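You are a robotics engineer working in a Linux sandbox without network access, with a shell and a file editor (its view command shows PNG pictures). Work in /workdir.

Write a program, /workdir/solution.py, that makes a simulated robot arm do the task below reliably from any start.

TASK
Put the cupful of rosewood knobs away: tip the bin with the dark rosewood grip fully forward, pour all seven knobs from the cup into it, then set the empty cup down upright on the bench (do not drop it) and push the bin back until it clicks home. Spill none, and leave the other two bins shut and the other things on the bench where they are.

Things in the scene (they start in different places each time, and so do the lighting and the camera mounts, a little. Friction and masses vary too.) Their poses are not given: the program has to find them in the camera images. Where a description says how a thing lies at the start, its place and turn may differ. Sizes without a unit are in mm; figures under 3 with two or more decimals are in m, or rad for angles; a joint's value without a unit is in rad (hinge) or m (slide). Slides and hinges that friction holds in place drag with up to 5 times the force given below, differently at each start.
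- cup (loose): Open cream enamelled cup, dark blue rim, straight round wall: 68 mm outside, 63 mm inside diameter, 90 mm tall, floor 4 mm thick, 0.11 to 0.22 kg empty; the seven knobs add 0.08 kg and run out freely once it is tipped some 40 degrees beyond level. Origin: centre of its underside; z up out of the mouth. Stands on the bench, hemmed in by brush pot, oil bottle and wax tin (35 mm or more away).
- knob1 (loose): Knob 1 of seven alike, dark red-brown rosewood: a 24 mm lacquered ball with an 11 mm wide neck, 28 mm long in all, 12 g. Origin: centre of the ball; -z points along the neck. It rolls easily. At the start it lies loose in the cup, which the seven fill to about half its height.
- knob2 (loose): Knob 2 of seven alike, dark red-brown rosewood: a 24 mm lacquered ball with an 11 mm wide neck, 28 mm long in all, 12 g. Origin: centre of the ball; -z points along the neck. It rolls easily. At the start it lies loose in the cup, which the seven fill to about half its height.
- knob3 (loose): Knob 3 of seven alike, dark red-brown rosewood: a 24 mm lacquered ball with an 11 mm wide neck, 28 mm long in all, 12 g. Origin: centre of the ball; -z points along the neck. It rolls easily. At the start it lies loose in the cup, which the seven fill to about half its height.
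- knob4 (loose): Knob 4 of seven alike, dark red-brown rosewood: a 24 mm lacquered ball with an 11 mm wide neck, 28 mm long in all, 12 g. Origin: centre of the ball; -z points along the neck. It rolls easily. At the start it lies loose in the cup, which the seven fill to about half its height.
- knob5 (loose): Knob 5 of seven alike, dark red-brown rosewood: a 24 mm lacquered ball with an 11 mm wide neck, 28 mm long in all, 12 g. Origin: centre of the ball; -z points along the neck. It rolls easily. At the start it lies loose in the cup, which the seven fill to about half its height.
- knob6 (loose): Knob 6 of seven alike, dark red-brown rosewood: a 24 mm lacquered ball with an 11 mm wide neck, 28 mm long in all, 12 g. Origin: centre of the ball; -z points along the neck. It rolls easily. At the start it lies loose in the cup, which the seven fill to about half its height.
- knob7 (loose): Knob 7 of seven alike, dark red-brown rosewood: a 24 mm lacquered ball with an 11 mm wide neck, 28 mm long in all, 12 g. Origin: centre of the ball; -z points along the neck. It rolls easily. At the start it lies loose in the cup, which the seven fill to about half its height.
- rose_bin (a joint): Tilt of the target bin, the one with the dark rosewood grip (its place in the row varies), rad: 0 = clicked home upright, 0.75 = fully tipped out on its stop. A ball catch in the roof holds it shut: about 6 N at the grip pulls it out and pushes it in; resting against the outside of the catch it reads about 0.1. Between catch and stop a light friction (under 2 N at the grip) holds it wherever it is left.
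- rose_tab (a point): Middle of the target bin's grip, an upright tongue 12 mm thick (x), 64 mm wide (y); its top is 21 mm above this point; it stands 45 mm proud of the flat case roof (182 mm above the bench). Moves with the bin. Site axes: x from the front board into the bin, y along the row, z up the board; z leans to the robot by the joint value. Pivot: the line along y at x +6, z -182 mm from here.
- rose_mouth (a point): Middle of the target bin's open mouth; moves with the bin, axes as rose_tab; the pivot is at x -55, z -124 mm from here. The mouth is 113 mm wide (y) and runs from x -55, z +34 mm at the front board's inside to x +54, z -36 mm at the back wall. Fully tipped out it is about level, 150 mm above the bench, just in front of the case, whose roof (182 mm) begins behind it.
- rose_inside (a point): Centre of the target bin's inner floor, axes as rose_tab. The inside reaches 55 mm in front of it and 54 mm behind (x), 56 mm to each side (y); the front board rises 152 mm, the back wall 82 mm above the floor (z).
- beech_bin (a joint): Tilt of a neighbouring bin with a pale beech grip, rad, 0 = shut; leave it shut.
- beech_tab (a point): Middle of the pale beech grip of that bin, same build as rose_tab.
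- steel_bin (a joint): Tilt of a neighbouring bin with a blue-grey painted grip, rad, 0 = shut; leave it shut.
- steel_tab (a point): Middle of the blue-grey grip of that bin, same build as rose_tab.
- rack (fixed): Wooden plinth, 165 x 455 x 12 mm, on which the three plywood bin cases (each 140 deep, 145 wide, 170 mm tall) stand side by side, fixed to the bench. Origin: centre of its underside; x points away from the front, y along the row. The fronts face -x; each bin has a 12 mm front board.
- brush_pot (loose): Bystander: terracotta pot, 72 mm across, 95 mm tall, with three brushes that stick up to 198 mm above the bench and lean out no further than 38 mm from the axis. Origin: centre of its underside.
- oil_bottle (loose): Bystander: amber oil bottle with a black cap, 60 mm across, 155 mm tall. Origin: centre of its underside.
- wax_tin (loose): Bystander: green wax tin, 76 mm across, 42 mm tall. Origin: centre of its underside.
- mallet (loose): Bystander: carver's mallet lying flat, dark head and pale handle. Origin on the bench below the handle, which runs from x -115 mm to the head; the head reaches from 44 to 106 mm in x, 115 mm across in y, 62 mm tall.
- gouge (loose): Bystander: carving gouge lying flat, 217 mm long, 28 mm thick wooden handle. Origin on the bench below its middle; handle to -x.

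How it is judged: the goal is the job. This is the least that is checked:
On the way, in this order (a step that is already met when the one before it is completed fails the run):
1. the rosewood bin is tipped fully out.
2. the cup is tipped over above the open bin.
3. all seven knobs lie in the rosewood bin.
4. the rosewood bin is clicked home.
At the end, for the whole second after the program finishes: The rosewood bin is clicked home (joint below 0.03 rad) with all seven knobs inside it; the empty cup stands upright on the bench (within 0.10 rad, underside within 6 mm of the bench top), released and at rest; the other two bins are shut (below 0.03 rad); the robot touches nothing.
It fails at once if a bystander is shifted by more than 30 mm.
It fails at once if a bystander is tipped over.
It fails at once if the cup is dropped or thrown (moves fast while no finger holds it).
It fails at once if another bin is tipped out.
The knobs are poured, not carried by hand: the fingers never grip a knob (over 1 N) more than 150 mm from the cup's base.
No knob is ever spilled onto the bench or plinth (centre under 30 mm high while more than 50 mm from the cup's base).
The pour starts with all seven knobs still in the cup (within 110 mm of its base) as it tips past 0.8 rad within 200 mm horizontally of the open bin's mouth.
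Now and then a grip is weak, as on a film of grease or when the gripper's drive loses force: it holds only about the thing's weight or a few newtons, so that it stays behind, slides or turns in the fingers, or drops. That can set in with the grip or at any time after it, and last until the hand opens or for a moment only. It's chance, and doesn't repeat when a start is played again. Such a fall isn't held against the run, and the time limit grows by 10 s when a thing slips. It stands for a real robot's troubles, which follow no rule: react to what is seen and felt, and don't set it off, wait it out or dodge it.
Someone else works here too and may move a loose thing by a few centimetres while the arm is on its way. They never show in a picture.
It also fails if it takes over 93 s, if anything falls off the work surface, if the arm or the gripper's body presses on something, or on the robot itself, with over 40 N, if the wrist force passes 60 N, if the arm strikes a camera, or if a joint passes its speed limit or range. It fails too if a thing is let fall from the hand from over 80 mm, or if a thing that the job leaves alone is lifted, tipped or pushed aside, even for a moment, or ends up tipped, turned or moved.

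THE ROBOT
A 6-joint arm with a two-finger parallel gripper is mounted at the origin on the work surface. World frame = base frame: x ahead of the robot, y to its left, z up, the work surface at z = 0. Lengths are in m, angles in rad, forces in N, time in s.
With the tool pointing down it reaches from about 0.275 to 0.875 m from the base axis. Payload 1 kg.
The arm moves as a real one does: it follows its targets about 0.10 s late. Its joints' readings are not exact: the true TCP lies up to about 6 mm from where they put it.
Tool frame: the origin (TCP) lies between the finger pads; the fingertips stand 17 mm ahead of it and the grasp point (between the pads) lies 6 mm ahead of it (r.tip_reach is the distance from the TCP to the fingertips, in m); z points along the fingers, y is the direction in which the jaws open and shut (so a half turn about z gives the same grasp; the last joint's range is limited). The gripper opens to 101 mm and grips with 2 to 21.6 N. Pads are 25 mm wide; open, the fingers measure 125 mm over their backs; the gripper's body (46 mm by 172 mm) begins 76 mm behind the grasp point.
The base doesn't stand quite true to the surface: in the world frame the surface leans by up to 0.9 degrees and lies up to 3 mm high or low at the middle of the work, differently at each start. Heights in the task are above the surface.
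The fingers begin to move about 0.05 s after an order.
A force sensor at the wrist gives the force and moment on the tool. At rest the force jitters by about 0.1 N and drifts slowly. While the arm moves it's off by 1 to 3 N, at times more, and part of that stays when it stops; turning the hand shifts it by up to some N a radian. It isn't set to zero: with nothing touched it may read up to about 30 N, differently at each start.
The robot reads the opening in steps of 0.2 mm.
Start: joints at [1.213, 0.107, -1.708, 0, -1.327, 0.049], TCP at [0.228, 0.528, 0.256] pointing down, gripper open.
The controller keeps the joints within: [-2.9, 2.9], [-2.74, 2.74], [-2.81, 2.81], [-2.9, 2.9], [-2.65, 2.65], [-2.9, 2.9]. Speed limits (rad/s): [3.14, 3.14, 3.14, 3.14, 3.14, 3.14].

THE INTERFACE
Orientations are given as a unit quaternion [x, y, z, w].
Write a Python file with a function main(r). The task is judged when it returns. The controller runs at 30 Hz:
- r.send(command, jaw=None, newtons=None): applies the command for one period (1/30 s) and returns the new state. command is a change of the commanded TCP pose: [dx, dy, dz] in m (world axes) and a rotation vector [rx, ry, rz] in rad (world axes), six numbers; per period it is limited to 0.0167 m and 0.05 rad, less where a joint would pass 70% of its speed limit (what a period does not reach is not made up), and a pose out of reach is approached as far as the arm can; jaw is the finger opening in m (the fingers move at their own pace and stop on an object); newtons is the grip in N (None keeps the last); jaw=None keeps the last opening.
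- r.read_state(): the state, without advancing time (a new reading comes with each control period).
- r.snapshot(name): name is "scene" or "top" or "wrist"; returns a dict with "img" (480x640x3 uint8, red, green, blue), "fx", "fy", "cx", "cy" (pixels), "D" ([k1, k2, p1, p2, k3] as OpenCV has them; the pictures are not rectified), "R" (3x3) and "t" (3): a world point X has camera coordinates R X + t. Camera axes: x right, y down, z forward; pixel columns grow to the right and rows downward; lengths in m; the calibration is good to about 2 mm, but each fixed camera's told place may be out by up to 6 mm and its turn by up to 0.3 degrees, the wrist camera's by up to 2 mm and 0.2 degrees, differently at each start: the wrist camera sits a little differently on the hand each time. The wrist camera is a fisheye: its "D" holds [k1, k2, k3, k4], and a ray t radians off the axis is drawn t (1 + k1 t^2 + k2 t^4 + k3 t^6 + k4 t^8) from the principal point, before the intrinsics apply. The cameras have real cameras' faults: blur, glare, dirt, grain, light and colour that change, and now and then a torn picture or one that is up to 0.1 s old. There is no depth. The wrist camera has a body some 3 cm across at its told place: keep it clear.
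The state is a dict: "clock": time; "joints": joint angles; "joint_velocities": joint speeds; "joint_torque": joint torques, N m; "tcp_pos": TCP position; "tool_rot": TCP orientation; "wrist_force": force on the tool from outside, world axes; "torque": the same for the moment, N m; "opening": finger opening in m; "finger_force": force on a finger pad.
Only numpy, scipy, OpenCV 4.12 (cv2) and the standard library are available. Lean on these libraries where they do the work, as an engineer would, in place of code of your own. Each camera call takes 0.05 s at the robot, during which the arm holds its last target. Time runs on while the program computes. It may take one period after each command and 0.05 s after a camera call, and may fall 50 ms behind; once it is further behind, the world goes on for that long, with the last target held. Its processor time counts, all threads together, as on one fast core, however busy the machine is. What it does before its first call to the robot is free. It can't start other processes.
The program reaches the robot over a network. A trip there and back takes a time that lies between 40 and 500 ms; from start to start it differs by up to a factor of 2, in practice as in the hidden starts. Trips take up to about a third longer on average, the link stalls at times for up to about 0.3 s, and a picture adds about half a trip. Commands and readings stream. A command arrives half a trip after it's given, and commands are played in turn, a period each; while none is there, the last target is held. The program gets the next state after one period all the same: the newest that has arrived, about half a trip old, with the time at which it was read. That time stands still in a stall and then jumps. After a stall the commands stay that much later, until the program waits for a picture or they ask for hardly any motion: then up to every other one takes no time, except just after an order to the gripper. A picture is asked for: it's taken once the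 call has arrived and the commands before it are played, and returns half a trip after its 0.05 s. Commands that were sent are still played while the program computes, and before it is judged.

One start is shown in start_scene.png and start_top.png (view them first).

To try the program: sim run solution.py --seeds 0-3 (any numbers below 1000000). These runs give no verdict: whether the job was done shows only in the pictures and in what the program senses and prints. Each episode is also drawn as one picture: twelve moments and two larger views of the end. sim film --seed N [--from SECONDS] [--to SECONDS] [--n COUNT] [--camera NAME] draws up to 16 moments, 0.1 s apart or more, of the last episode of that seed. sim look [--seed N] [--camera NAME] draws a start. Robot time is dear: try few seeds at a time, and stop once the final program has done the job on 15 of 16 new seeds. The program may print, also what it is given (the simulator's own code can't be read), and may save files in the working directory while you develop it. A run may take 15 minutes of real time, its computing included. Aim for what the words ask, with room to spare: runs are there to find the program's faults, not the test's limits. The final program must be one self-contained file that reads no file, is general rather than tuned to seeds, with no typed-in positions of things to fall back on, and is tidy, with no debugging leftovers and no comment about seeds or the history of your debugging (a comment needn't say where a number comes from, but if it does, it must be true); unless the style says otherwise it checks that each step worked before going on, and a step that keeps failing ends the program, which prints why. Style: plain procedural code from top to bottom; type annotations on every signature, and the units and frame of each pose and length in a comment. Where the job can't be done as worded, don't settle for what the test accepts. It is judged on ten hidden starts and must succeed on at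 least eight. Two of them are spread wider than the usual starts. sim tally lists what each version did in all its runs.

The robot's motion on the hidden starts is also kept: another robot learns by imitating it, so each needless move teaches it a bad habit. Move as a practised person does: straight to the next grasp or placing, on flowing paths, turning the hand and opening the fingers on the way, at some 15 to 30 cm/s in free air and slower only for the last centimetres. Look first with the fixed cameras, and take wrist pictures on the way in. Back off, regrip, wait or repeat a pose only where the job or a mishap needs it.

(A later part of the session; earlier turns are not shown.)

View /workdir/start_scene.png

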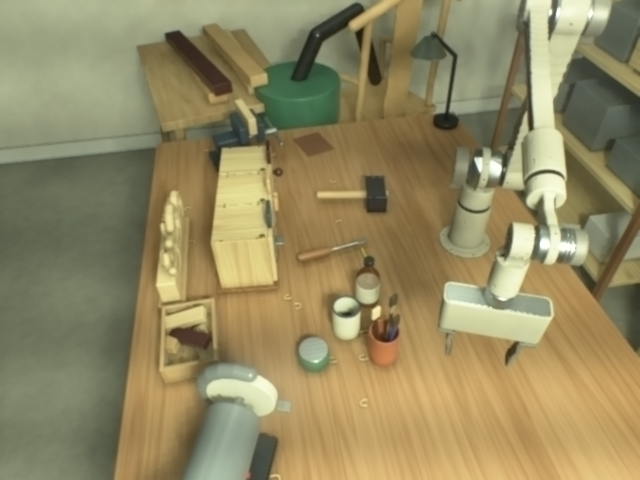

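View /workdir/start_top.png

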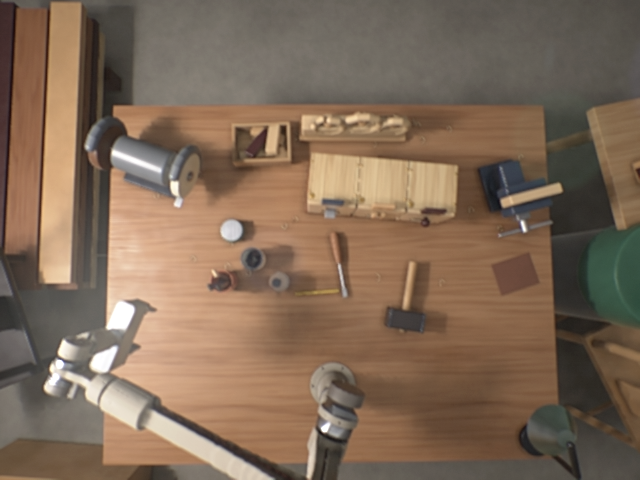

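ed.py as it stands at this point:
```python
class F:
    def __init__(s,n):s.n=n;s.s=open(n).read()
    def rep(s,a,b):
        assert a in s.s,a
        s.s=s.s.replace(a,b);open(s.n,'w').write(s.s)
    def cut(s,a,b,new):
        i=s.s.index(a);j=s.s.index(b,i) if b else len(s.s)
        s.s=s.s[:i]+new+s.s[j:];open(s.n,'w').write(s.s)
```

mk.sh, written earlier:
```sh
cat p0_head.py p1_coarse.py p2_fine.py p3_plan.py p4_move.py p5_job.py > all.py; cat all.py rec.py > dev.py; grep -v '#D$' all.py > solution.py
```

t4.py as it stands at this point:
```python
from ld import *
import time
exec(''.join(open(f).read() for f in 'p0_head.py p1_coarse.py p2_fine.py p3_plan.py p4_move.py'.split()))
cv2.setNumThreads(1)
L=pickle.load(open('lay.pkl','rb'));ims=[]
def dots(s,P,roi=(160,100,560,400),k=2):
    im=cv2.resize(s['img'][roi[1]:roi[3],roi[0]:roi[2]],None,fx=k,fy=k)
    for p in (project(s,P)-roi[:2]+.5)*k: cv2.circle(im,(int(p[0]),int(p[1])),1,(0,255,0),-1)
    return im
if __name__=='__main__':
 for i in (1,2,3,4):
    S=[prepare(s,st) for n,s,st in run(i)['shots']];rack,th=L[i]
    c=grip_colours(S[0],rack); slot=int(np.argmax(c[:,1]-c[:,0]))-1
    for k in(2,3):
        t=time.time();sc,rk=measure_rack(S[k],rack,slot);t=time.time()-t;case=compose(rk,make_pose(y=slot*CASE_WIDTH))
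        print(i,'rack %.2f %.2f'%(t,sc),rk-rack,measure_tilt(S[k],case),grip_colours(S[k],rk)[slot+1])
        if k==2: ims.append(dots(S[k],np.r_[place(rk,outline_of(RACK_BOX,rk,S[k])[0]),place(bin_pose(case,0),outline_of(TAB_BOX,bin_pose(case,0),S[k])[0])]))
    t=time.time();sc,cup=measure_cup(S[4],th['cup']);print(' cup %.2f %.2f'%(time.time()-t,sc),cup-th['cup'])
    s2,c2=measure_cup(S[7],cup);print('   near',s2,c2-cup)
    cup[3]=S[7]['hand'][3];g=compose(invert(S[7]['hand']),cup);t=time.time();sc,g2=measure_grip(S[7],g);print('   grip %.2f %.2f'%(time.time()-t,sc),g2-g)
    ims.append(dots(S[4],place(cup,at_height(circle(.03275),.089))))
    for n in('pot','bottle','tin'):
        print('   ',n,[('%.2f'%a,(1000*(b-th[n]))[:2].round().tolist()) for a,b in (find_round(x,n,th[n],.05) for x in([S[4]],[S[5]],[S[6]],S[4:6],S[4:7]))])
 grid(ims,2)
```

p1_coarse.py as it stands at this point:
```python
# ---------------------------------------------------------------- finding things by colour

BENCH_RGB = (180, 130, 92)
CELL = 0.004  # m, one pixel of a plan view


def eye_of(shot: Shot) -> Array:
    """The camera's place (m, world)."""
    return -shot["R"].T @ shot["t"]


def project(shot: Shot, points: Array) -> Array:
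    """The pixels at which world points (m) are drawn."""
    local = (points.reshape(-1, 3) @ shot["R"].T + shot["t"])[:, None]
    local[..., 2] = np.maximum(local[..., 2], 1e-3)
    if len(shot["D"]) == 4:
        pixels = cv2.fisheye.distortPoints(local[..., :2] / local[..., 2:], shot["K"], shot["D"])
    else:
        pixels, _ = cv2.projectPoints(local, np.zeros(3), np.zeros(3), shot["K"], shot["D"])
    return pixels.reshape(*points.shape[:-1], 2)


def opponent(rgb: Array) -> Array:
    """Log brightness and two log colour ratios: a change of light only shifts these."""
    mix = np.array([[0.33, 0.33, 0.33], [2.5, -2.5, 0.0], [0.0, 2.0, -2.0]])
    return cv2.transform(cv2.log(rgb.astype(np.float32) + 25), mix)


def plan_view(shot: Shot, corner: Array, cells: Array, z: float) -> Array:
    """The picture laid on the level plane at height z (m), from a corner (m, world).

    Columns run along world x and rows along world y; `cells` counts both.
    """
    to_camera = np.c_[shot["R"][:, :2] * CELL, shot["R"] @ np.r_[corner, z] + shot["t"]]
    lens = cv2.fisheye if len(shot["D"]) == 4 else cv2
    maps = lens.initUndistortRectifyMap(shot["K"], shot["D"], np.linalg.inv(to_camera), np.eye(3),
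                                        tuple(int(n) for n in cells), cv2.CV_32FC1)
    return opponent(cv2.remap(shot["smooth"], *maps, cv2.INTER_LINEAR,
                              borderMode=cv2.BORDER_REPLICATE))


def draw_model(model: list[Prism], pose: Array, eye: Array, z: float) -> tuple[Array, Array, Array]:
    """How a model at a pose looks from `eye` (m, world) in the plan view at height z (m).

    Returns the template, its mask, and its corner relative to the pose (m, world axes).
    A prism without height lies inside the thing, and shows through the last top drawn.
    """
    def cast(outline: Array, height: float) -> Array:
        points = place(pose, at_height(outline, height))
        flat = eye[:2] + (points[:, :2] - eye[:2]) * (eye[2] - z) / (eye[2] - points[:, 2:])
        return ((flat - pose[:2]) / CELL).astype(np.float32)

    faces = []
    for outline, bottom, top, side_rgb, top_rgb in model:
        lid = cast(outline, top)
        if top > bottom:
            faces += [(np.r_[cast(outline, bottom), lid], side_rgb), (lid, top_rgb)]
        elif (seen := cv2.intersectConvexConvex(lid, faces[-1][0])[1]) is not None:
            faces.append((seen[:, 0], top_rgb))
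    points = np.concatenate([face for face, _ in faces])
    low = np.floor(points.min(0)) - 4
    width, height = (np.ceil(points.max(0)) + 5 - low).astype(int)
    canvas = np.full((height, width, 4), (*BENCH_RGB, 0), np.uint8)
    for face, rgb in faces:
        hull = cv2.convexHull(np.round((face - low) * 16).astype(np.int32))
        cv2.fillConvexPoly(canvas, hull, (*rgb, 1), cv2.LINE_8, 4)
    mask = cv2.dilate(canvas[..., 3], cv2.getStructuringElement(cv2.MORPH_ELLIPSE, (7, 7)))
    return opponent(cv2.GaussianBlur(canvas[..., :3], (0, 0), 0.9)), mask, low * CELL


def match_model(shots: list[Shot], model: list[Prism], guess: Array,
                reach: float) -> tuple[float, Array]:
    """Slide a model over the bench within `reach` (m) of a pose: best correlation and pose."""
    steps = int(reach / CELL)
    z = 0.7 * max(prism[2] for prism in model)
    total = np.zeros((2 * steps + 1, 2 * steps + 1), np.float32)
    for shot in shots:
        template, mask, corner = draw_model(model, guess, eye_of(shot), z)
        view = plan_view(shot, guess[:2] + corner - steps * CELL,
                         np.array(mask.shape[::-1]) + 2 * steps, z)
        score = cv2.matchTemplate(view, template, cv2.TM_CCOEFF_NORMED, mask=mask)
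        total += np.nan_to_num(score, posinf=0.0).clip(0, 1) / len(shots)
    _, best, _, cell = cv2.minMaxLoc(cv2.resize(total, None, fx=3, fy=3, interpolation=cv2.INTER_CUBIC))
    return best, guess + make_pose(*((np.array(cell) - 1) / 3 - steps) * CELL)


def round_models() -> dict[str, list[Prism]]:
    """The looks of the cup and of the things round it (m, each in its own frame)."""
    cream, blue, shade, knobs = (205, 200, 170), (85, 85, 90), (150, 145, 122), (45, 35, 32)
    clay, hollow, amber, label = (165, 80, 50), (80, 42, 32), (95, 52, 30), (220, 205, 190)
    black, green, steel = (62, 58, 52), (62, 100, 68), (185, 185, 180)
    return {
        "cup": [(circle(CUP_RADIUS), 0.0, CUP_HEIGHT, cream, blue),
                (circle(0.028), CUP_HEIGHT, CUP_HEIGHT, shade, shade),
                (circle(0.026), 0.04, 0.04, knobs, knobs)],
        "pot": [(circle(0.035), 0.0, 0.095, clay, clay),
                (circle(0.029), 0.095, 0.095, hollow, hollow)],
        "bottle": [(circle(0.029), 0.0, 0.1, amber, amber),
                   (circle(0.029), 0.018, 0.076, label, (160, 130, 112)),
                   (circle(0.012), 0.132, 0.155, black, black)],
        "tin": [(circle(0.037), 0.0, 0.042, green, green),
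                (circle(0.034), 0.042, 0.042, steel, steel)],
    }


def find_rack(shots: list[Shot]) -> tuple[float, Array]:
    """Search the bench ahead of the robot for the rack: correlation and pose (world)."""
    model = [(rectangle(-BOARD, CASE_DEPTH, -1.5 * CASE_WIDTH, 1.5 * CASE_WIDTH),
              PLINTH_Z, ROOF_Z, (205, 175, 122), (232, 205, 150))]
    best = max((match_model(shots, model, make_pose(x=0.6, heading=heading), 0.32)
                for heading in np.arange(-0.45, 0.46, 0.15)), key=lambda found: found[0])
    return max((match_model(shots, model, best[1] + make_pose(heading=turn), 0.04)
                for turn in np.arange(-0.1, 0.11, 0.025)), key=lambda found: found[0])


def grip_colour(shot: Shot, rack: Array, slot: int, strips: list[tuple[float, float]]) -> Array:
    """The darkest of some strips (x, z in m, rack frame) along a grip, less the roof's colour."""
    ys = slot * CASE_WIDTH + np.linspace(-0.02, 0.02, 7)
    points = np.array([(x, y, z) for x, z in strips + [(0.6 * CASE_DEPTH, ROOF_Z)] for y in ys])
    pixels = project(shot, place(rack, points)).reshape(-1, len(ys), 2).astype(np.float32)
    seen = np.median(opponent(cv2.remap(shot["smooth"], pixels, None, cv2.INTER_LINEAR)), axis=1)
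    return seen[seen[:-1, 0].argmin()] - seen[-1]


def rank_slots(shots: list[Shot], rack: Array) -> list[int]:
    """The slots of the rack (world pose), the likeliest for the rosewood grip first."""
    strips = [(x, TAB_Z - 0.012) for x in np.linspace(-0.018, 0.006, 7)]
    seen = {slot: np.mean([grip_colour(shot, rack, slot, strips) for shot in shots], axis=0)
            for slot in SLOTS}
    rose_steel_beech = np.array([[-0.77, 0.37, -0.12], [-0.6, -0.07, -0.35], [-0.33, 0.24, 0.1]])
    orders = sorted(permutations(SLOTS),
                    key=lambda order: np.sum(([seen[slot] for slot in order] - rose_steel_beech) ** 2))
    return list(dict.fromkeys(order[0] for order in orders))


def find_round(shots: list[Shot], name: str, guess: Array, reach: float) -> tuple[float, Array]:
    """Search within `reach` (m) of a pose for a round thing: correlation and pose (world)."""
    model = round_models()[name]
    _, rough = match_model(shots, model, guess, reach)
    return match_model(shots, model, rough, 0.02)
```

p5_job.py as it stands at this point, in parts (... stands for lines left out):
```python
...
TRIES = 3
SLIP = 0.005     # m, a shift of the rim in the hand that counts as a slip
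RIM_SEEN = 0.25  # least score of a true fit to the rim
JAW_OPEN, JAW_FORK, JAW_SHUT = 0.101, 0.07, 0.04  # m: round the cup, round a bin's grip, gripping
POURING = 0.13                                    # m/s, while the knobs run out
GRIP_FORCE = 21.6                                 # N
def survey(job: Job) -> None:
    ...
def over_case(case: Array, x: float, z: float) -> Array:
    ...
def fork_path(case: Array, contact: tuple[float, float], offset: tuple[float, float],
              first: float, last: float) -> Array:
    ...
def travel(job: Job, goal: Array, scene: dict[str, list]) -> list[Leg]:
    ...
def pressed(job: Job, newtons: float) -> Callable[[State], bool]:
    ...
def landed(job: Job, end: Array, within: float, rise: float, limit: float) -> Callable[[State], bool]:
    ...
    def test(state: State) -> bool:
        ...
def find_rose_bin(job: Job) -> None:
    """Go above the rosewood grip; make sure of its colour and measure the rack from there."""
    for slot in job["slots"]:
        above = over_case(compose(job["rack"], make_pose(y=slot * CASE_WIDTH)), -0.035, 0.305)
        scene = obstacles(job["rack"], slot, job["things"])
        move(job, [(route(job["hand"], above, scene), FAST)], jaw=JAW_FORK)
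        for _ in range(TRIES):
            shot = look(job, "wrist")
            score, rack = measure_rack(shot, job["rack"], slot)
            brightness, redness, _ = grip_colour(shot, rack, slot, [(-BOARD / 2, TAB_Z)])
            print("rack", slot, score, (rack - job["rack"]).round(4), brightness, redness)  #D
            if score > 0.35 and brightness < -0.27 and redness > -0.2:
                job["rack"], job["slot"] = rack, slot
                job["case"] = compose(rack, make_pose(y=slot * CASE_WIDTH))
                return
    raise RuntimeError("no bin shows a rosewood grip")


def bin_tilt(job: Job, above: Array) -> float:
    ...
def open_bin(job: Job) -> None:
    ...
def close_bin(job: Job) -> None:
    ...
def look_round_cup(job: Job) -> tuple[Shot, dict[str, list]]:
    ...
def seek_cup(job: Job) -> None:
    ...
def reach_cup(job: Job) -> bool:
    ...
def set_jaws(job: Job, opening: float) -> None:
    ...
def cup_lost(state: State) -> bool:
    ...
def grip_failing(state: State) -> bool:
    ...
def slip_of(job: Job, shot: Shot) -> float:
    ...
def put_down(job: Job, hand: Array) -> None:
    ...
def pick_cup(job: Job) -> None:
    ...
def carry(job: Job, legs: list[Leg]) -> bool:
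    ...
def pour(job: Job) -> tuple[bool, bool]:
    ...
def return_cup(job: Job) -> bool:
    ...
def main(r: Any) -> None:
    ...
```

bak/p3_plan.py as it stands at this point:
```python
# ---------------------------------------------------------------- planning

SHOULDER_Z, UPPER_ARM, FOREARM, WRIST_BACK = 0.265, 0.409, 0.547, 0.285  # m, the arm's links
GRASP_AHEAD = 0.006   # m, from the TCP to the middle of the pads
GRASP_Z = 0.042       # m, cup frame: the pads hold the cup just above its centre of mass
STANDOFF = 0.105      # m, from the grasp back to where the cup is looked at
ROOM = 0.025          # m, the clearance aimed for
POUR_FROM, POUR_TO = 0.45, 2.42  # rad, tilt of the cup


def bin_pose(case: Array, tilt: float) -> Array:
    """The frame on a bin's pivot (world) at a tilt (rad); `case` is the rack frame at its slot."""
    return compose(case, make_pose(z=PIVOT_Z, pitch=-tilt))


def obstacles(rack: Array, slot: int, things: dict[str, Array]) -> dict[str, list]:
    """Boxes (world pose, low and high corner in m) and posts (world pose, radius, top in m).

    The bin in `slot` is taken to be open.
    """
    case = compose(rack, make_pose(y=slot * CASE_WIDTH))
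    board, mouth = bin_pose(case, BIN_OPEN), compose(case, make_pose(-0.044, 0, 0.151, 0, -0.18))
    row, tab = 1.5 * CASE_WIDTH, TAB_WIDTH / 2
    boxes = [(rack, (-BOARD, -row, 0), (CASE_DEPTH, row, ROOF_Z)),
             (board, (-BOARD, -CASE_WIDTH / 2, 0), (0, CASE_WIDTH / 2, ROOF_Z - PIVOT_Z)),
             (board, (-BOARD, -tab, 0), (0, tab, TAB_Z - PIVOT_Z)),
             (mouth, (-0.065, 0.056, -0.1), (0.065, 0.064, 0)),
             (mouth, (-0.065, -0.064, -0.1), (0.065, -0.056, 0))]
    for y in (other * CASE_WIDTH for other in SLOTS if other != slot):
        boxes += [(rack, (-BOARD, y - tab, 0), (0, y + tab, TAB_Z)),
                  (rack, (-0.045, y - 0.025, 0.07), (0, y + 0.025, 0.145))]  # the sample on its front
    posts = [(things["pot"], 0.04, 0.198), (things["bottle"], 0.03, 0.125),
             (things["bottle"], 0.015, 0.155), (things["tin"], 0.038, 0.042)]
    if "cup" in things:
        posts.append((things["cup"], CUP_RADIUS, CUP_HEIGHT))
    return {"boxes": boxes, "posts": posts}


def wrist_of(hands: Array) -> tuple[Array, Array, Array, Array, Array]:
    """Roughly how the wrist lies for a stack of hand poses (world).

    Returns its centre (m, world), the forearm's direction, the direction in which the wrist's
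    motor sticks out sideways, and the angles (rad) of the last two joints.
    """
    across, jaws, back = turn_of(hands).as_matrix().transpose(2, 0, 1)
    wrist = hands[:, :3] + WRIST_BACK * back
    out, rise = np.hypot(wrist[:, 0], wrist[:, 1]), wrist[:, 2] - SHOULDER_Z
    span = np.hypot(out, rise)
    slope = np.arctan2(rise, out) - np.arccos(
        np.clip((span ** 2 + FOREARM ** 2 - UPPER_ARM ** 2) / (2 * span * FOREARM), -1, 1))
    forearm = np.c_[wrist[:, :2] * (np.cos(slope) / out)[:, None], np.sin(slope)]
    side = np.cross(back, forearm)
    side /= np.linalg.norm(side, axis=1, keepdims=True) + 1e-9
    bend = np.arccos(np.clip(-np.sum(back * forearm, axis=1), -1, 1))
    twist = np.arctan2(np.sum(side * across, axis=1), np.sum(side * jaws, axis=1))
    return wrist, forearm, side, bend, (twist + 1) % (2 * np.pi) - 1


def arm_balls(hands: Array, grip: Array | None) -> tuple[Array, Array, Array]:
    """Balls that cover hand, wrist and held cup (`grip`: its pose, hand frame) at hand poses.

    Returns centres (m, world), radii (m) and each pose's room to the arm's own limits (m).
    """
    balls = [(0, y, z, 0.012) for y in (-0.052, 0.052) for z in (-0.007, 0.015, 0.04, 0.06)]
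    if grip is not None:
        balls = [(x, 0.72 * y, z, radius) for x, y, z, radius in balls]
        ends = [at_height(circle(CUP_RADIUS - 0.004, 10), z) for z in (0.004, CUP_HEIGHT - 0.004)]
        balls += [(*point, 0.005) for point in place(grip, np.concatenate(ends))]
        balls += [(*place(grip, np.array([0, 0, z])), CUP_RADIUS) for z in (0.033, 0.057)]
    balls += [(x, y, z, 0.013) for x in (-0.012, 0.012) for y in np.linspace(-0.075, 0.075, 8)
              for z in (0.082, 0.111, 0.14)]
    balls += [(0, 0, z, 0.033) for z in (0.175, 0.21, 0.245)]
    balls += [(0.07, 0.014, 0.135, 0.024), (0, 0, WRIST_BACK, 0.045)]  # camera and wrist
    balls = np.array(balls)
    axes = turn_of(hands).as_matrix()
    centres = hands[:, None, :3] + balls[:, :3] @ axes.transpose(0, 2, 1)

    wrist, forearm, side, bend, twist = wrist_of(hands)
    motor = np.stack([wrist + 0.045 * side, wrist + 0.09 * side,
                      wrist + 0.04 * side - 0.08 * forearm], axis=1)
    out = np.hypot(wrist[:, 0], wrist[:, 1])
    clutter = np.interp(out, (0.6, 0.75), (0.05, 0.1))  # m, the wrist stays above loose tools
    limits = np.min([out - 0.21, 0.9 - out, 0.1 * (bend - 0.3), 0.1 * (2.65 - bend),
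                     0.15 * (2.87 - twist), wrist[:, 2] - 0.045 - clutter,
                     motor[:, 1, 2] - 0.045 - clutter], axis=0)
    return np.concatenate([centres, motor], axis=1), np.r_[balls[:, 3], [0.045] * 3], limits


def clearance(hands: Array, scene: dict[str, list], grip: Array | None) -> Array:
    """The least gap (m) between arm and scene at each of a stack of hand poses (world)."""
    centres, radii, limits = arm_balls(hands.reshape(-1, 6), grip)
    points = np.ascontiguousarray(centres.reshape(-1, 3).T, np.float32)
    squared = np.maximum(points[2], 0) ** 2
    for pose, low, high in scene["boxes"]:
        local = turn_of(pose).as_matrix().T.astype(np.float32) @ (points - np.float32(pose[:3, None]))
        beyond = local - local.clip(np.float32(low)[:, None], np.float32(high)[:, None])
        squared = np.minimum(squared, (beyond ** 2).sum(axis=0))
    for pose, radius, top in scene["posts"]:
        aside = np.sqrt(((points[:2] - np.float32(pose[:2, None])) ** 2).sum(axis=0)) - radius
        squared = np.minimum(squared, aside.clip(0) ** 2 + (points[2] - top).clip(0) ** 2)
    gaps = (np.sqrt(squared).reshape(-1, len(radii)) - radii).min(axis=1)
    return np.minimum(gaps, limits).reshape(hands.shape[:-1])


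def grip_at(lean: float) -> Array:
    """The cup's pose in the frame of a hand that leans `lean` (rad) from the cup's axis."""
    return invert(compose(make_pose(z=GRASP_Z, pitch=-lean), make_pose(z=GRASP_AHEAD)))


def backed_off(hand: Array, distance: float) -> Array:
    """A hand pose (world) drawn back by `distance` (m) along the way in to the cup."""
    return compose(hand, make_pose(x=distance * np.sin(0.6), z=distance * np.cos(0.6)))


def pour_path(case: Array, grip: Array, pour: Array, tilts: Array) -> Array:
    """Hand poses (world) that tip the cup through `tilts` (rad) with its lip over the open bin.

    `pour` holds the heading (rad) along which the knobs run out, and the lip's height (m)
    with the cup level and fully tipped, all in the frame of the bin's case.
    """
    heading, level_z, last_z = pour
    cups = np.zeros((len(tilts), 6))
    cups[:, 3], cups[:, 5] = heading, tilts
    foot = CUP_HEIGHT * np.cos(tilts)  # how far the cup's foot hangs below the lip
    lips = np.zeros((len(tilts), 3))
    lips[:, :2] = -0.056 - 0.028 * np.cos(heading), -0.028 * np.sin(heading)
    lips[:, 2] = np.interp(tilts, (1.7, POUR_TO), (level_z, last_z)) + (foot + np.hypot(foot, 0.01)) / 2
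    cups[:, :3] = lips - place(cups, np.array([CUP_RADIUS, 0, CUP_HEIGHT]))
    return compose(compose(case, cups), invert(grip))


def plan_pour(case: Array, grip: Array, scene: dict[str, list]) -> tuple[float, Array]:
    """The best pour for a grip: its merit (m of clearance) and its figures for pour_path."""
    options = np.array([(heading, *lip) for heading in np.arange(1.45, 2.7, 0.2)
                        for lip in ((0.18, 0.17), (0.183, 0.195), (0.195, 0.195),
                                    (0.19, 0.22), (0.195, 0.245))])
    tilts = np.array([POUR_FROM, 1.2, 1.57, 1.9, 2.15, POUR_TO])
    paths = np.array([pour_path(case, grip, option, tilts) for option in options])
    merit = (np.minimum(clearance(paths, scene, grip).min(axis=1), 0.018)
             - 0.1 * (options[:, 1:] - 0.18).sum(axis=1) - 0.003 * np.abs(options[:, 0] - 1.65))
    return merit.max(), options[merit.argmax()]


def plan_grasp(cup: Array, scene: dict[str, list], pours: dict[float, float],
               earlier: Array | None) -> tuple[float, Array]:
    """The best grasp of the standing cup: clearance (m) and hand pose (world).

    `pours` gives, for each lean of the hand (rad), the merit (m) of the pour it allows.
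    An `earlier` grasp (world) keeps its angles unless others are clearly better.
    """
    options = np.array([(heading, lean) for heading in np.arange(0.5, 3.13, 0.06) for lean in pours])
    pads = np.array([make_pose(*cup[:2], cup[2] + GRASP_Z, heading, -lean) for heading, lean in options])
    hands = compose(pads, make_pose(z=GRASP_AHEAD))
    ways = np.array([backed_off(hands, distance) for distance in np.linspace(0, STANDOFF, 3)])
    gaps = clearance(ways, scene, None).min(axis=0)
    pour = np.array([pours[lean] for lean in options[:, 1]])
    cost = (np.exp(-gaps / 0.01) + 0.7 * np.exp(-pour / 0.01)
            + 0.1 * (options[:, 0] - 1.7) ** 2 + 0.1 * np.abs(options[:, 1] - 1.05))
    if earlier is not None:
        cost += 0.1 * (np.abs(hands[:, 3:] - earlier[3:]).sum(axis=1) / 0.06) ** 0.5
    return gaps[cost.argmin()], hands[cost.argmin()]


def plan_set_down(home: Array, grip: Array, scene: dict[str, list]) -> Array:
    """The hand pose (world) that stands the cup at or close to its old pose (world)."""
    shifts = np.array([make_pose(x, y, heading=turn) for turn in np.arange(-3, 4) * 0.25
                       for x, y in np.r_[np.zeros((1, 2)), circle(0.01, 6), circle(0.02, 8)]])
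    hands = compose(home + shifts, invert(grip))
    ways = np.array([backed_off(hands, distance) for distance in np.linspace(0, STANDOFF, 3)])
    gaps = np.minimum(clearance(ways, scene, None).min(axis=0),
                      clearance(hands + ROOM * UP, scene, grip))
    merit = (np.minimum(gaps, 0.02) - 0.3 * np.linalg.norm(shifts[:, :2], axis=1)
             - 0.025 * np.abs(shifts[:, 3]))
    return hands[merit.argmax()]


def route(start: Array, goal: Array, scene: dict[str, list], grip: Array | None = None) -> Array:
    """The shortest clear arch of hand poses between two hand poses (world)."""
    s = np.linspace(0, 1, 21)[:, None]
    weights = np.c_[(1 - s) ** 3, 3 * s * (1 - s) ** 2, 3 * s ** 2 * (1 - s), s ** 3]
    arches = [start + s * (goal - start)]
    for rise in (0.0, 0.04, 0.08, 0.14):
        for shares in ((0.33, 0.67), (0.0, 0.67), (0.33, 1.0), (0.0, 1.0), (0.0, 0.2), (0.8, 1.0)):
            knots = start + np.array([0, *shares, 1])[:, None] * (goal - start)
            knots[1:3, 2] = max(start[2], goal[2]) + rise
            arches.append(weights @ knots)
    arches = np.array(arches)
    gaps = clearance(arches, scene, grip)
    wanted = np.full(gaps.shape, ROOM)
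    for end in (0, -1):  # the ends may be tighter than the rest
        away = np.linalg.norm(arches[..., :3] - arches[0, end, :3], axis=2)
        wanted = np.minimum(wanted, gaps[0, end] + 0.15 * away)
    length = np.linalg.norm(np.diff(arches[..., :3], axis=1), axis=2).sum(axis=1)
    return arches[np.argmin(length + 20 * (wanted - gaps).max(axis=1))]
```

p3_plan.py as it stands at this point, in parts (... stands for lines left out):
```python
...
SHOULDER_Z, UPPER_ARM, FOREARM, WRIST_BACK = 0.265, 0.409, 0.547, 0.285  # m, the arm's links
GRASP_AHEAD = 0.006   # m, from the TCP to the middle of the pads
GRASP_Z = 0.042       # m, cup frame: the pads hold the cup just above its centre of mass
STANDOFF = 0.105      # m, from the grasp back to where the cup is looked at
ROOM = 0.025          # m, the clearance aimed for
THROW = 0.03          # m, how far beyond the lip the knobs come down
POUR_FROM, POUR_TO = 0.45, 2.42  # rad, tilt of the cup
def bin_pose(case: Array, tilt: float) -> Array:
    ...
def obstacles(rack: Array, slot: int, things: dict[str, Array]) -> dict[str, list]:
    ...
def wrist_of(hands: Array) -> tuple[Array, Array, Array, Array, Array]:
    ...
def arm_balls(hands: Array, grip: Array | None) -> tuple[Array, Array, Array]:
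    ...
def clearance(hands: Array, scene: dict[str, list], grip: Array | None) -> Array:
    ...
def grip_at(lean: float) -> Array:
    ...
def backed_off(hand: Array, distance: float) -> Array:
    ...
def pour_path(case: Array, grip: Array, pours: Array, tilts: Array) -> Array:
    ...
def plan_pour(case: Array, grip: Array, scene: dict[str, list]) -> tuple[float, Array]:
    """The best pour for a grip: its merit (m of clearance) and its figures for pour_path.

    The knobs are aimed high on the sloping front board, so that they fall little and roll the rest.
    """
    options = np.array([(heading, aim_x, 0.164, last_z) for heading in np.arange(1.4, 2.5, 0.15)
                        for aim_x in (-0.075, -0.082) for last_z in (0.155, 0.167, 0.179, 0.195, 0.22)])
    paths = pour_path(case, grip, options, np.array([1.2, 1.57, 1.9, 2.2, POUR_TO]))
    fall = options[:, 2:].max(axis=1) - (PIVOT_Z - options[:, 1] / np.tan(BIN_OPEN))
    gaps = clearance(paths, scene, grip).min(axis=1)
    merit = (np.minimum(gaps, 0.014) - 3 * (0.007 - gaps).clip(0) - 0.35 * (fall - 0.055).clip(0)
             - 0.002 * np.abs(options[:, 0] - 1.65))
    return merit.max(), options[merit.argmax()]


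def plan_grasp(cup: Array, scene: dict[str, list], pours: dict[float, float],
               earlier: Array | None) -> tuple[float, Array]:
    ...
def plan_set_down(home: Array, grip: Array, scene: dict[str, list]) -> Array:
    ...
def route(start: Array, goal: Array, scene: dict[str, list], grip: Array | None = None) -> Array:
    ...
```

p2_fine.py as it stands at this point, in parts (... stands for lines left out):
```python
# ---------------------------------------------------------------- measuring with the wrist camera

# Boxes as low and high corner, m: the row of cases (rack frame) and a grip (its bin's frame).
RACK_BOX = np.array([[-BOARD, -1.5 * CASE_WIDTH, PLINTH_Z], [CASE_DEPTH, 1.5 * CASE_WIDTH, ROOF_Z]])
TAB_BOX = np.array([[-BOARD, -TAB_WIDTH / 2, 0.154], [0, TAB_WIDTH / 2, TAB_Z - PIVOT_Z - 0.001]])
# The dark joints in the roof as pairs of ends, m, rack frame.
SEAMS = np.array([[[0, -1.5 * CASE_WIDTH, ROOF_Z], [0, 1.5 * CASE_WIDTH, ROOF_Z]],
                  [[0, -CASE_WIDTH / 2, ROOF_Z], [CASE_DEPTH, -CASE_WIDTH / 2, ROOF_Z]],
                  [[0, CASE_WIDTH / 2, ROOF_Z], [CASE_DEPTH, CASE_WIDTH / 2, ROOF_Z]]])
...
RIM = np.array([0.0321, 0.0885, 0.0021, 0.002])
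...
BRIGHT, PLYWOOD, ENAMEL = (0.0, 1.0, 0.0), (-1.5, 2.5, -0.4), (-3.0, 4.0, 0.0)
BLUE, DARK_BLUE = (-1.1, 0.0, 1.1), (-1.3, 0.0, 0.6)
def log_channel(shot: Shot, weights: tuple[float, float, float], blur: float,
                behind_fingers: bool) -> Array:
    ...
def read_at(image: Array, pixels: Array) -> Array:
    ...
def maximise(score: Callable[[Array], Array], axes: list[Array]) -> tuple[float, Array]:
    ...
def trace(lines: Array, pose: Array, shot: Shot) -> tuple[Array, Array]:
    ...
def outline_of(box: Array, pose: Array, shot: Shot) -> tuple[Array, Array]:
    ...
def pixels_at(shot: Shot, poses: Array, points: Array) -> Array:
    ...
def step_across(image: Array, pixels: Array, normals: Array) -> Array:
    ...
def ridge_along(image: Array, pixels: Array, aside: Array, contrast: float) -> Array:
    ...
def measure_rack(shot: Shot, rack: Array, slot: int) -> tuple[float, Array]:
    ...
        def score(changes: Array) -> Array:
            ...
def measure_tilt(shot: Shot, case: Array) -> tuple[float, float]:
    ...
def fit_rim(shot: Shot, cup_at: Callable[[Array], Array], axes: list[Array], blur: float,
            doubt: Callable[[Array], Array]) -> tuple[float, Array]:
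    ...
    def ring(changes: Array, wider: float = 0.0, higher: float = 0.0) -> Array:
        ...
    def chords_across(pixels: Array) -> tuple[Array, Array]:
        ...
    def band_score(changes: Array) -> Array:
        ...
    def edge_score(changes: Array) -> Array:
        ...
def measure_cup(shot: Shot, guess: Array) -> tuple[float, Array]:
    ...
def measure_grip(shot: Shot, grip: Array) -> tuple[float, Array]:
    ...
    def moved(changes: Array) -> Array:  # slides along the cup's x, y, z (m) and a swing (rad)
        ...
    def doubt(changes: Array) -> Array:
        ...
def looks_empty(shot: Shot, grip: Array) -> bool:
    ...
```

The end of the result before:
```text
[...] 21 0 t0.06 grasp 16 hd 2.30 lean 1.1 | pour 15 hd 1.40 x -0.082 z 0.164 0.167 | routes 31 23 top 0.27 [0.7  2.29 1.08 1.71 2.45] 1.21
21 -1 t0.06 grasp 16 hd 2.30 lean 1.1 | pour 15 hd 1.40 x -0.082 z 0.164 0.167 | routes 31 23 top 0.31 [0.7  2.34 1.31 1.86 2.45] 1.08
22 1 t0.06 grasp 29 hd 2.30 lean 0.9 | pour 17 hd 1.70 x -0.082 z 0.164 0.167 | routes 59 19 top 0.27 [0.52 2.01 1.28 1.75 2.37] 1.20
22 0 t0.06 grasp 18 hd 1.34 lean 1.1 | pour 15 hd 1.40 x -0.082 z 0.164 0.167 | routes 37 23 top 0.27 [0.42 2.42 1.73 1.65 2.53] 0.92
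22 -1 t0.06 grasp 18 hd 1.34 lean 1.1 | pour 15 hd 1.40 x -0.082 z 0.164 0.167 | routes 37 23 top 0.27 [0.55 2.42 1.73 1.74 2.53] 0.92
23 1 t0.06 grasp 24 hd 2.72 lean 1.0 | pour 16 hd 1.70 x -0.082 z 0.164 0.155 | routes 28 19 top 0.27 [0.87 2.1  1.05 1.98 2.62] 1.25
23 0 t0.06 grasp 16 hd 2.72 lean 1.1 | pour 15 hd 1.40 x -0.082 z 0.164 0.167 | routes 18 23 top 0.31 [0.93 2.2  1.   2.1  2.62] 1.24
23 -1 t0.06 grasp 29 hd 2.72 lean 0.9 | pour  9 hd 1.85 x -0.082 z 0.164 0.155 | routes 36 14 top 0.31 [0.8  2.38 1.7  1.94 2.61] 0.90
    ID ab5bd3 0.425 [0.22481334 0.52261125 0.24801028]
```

```bash
cd /workdir; cat > t9.py <<'E'
exec(open('t4.py').read().split("if __name__")[0])
o=load(114);sh=[prepare(o[n],o['s']) for n in('top','scene')]
sc,rk=find_rack(sh);print(sc,rk,rank_slots(sh,rk))
tr=make_pose(.53,-.18,0,.06)
for s in([sh[0]],[sh[1]],sh):
    m=[(rectangle(-BOARD, CASE_DEPTH, -1.5 * CASE_WIDTH, 1.5 * CASE_WIDTH),PLINTH_Z, ROOF_Z, (205, 175, 122), (232, 205, 150))]
    print(match_model(s,m,tr,.03),match_model(s,m,rk,.008))
for s in sh:
    im=s['img'].copy();cv2.polylines(im,[project(s,place(rk,at_height(m[0][0],ROOF_Z))).round().astype(np.int32)],True,(255,0,0));ims.append(im)
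for s in sh:
    v=opponent(s['smooth']);ims.append((128+200*(v-np.median(v[150:350,200:450],(0,1)))).clip(0,255).astype(np.uint8))
grid(ims,2)
E
python3 t9.py
```

View /workdir/v.png

```text
0.5277661085128784 [ 0.5    -0.0707  0.      0.05    0.      0.    ] [1, -1, 0]
(0.6290780305862427, array([ 0.5073, -0.1747,  0.    ,  0.06  ,  0.    ,  0.    ])) (0.5008548498153687, array([ 0.5013, -0.0733,  0.    ,  0.05  ,  0.    ,  0.    ]))
(0.5043108463287354, array([ 0.5047, -0.1587,  0.    ,  0.06  ,  0.    ,  0.    ])) (0.5601818561553955, array([ 0.5013, -0.0613,  0.    ,  0.05  ,  0.    ,  0.    ]))
(0.5434583425521851, array([ 0.5047, -0.1693,  0.    ,  0.06  ,  0.    ,  0.    ])) (0.5286802649497986, array([ 0.5013, -0.0707,  0.    ,  0.05  ,  0.    ,  0.    ]))
```

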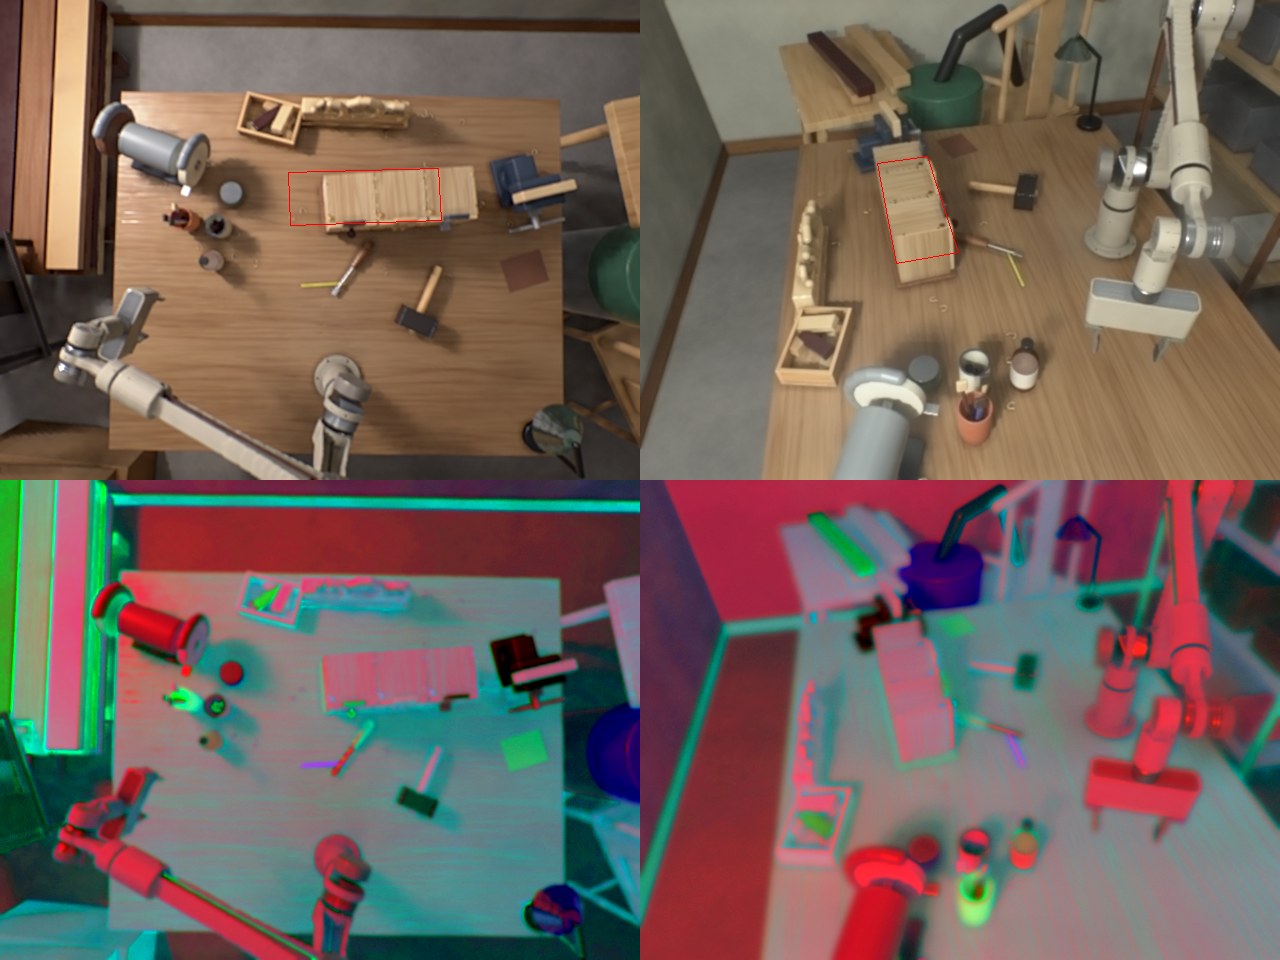

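```bash
cd /workdir; python3 - <<'E'
from ed import F
f=F('p1_coarse.py')
f.cut("def find_rack(","def grip_colour",'''def find_rack(shots: list[Shot]) -> tuple[float, Array]:
    """Search the bench ahead of the robot for the rack: correlation and pose (world)."""
    model = [(rectangle(-BOARD, CASE_DEPTH, -1.5 * CASE_WIDTH, 1.5 * CASE_WIDTH),
              PLINTH_Z, ROOF_Z, (205, 175, 122), (232, 205, 150))]

    def search(guess: Array, turns: Array, reach: float) -> tuple[float, Array]:
        return max((match_model(shots, model, guess + make_pose(heading=turn), reach) for turn in turns),
                   key=lambda found: found[0])

    _, rack = search(make_pose(x=0.6), np.linspace(-0.45, 0.45, 7), 0.32)
    _, rack = search(rack, np.linspace(-0.1, 0.1, 7), 0.04)
    # Colour hardly fixes the rack's place along the row; its ends and seams do.
    slid = compose(rack, np.outer(np.arange(-0.2, 0.2, 0.002), make_pose(y=1)))
    rack = slid[sum(row_score(shot, rack, slid) for shot in shots).argmax()]
    return search(rack, np.linspace(-0.02, 0.02, 3), 2 * CELL)


def row_score(shot: Shot, rack: Array, poses: Array) -> Array:
    """How well a picture shows the rack's ends and cross seams at poses like `rack` (world)."""
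    bright, yellow = log_channel(shot, BRIGHT, 0.8, False), log_channel(shot, PLYWOOD, 1.0, False)
    edges, edge_normals = outline_of(RACK_BOX, rack, shot)
    seams, seam_normals = trace(SEAMS[1:], rack, shot)
    ends = np.abs(edges[:, 1]) >= RACK_BOX[1, 1]
    return (step_across(yellow, pixels_at(shot, poses, edges[ends]), 1.5 * edge_normals[ends])
            - ridge_along(bright, pixels_at(shot, poses, seams), 2.5 * seam_normals, 0.3))


''')
f=F('p5_job.py')
f.rep("            if score > 0.35 and brightness","            outline, _ = measure_tilt(shot, compose(rack, make_pose(y=slot * CASE_WIDTH)))\n            if score > 0.45 and outline > 0.2 and brightness")
f=F('p3_plan.py')
f.rep("cost = (np.exp(-gaps / 0.01) + 0.7","cost = (np.exp(-gaps / 0.01) + 300 * (0.008 - gaps).clip(0) + 0.7")
f.rep("for aim_x in (-0.075, -0.082)","for aim_x in (-0.072, -0.082)")
F('p2_fine.py').rep("measuring with the wrist camera","measuring by edges")
E
cat > t9.py <<'E'
exec(open('t4.py').read().split("if __name__")[0])
T=[0,1,1,-1,0,-1,-1,0,0,-1,1,1,0,0,1,0,0,1,0,0,-1,0,1,0]
for i in [*range(24),114]:
    o=load(i);sh=[prepare(o[n],o['s']) for n in('top','scene')];t=time.time()
    sc,rk=find_rack(sh);t=time.time()-t;d=np.arange(-.2,.2,.002);sl=compose(rk,np.outer(d,make_pose(y=1)));v=sum(row_score(s,rk,sl) for s in sh)
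    slot=rank_slots(sh,rk)[0];x=''
    if 3<=i<24:
        s=[prepare(s,st) for n,s,st in run(i)['shots'] if n=='wrist'][3 if i==13 else 0];a,r2=measure_rack(s,rk,slot);x='wrist %.2f %.2f %s'%(a,measure_tilt(s,compose(r2,make_pose(y=slot*CASE_WIDTH)))[0],(r2-rk)[:4])
    print(i,'t%.2f %.2f true %.2f other %.2f'%(t,sc,v[abs(d)<.015].max(),v[abs(d)>.025].max()),rk[[0,1,3]],slot==(T+[1])[min(i,24)],x)
E
OMP_NUM_THREADS=1 python3 t9.py; sh mk.sh; OMP_NUM_THREADS=1 python3 mc.py
```

```text
0 t0.58 0.59 true 1.41 other 0.81 [ 0.6387 -0.044  -0.2033] True 
1 t0.56 0.71 true 1.38 other 0.83 [ 0.499  -0.1353  0.1633] True 
2 t0.56 0.61 true 1.51 other 0.76 [ 0.5785 -0.0319 -0.1633] True 
3 t0.54 0.58 true 1.81 other 1.23 [ 0.5107 -0.1687  0.0333] True wrist 1.02 0.49 [ 0.0019 -0.0015  0.0043 -0.0055]
4 t0.55 0.64 true 1.80 other 0.80 [ 0.501  -0.082  -0.1833] True wrist 1.12 0.54 [0.0053 0.0003 0.0054 0.0134]
5 t0.56 0.71 true 1.30 other 0.95 [ 0.5958 -0.0047 -0.0833] True wrist 1.24 0.52 [ 0.0015  0.0017  0.0023 -0.0136]
6 t0.54 0.64 true 1.81 other 0.94 [ 0.5147 -0.1373 -0.0467] True wrist 1.23 0.57 [ 0.0019  0.0006  0.0064 -0.0064]
7 t0.54 0.61 true 1.86 other 1.28 [ 0.5526 -0.1246 -0.1167] True wrist 0.94 0.55 [ 0.007  -0.0023  0.0056 -0.0011]
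8 t0.54 0.68 true 2.13 other 1.02 [ 0.5056 -0.0473  0.1167] True wrist 1.07 0.50 [ 0.0012  0.0013  0.0045 -0.0085]
9 t0.55 0.63 true 1.16 other 0.87 [ 0.5687 -0.1233  0.1367] True wrist 1.19 0.50 [ 0.0001 -0.0042  0.0044 -0.0301]
10 t0.55 0.66 true 1.94 other 0.98 [ 0.5258 -0.2006 -0.15  ] True wrist 0.89 0.62 [ 0.0028 -0.0062  0.0016  0.0062]
11 t0.55 0.62 true 1.14 other 0.80 [ 0.4939 -0.1746 -0.2033] True wrist 0.64 0.48 [ 0.0034 -0.0004  0.0015  0.0041]
12 t0.56 0.64 true 1.54 other 0.77 [ 0.6211 -0.2007 -0.1167] True wrist 1.00 0.49 [-0.0037  0.0001  0.0111 -0.0222]
13 t0.55 0.58 true 1.30 other 1.14 [ 0.6158 -0.142  -0.08  ] True wrist 1.16 0.57 [ 0.0023 -0.0019  0.0034 -0.0221]
14 t0.57 0.63 true 1.85 other 0.75 [ 0.6176 -0.1646  0.15  ] True wrist 0.80 0.54 [-0.0009 -0.0086  0.0052 -0.0159]
15 t0.56 0.58 true 1.13 other 1.01 [ 0.5193 -0.1546 -0.2033] True wrist 1.01 0.37 [ 0.0021 -0.0096  0.0013  0.0099]
16 t0.55 0.59 true 1.37 other 0.72 [ 0.4957 -0.044  -0.0667] True wrist 1.08 0.51 [ 0.0018  0.002   0.0089 -0.0024]
17 t0.54 0.65 true 1.81 other 1.03 [ 0.6359 -0.0713 -0.0667] True wrist 0.75 0.52 [ 0.0013 -0.0042  0.0083  0.0011]
18 t0.57 0.24 true 0.89 other 0.90 [ 0.5799 -0.2141 -0.1633] False wrist 0.62 0.56 [-0.0046 -0.0108 -0.0016 -0.0139]
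19 t0.56 0.67 true 1.58 other 1.00 [ 0.5966 -0.1026 -0.1833] True wrist 0.98 0.52 [-0.0011 -0.0079  0.0058 -0.0066]
20 t0.54 0.67 true 1.58 other 0.77 [ 0.54   -0.1447  0.02  ] True wrist 1.11 0.49 [ 0.0012  0.0053  0.0105 -0.0148]
21 t0.57 0.64 true 1.59 other 0.63 [ 0.4846 -0.2039 -0.1633] True wrist 1.13 0.59 [ 0.0012 -0.0066  0.0073 -0.0039]
22 t0.55 0.72 true 1.98 other 1.35 [ 0.6361 -0.0913  0.0667] True wrist 0.89 0.62 [ 0.0073  0.0001 -0.001  -0.0113]
23 t0.56 0.65 true 1.79 other 1.06 [ 0.5387 -0.1413 -0.1633] True wrist 1.21 0.55 [0.0045 0.0046 0.0128 0.0022]
114 t0.55 0.56 true 1.86 other 1.17 [ 0.5053 -0.1704  0.0667] True 
[ 0.67 -0.21  0.23] -1 [0.4  0.36] h1.8 l1.1 [ 1.4  -0.08  0.16  0.17] [69. 32. 15.  3.  3. 15.] j6 0.45 sp 0.50
[ 0.48 -0.06  0.16] 1 [0.51 0.27] h3.1 l1.0 [ 1.7  -0.08  0.16  0.15] [103.  20.   7.   6.  18.   5.] j6 0.15 sp 0.49
[ 0.62 -0.09  0.31] 0 [0.54 0.28] h3.0 l1.1 [ 1.4  -0.08  0.16  0.17] [103.   9.   8.   7.  15.   6.] j6 0.25 sp 0.45
[ 0.61 -0.14 -0.  ] 0 [0.54 0.18] h3.1 l1.2 [ 1.7  -0.08  0.16  0.15] [103.  -2.  -2.  -3.  14.  -2.] j6 0.06 sp 0.45
[10.41 12.82 14.84]
```

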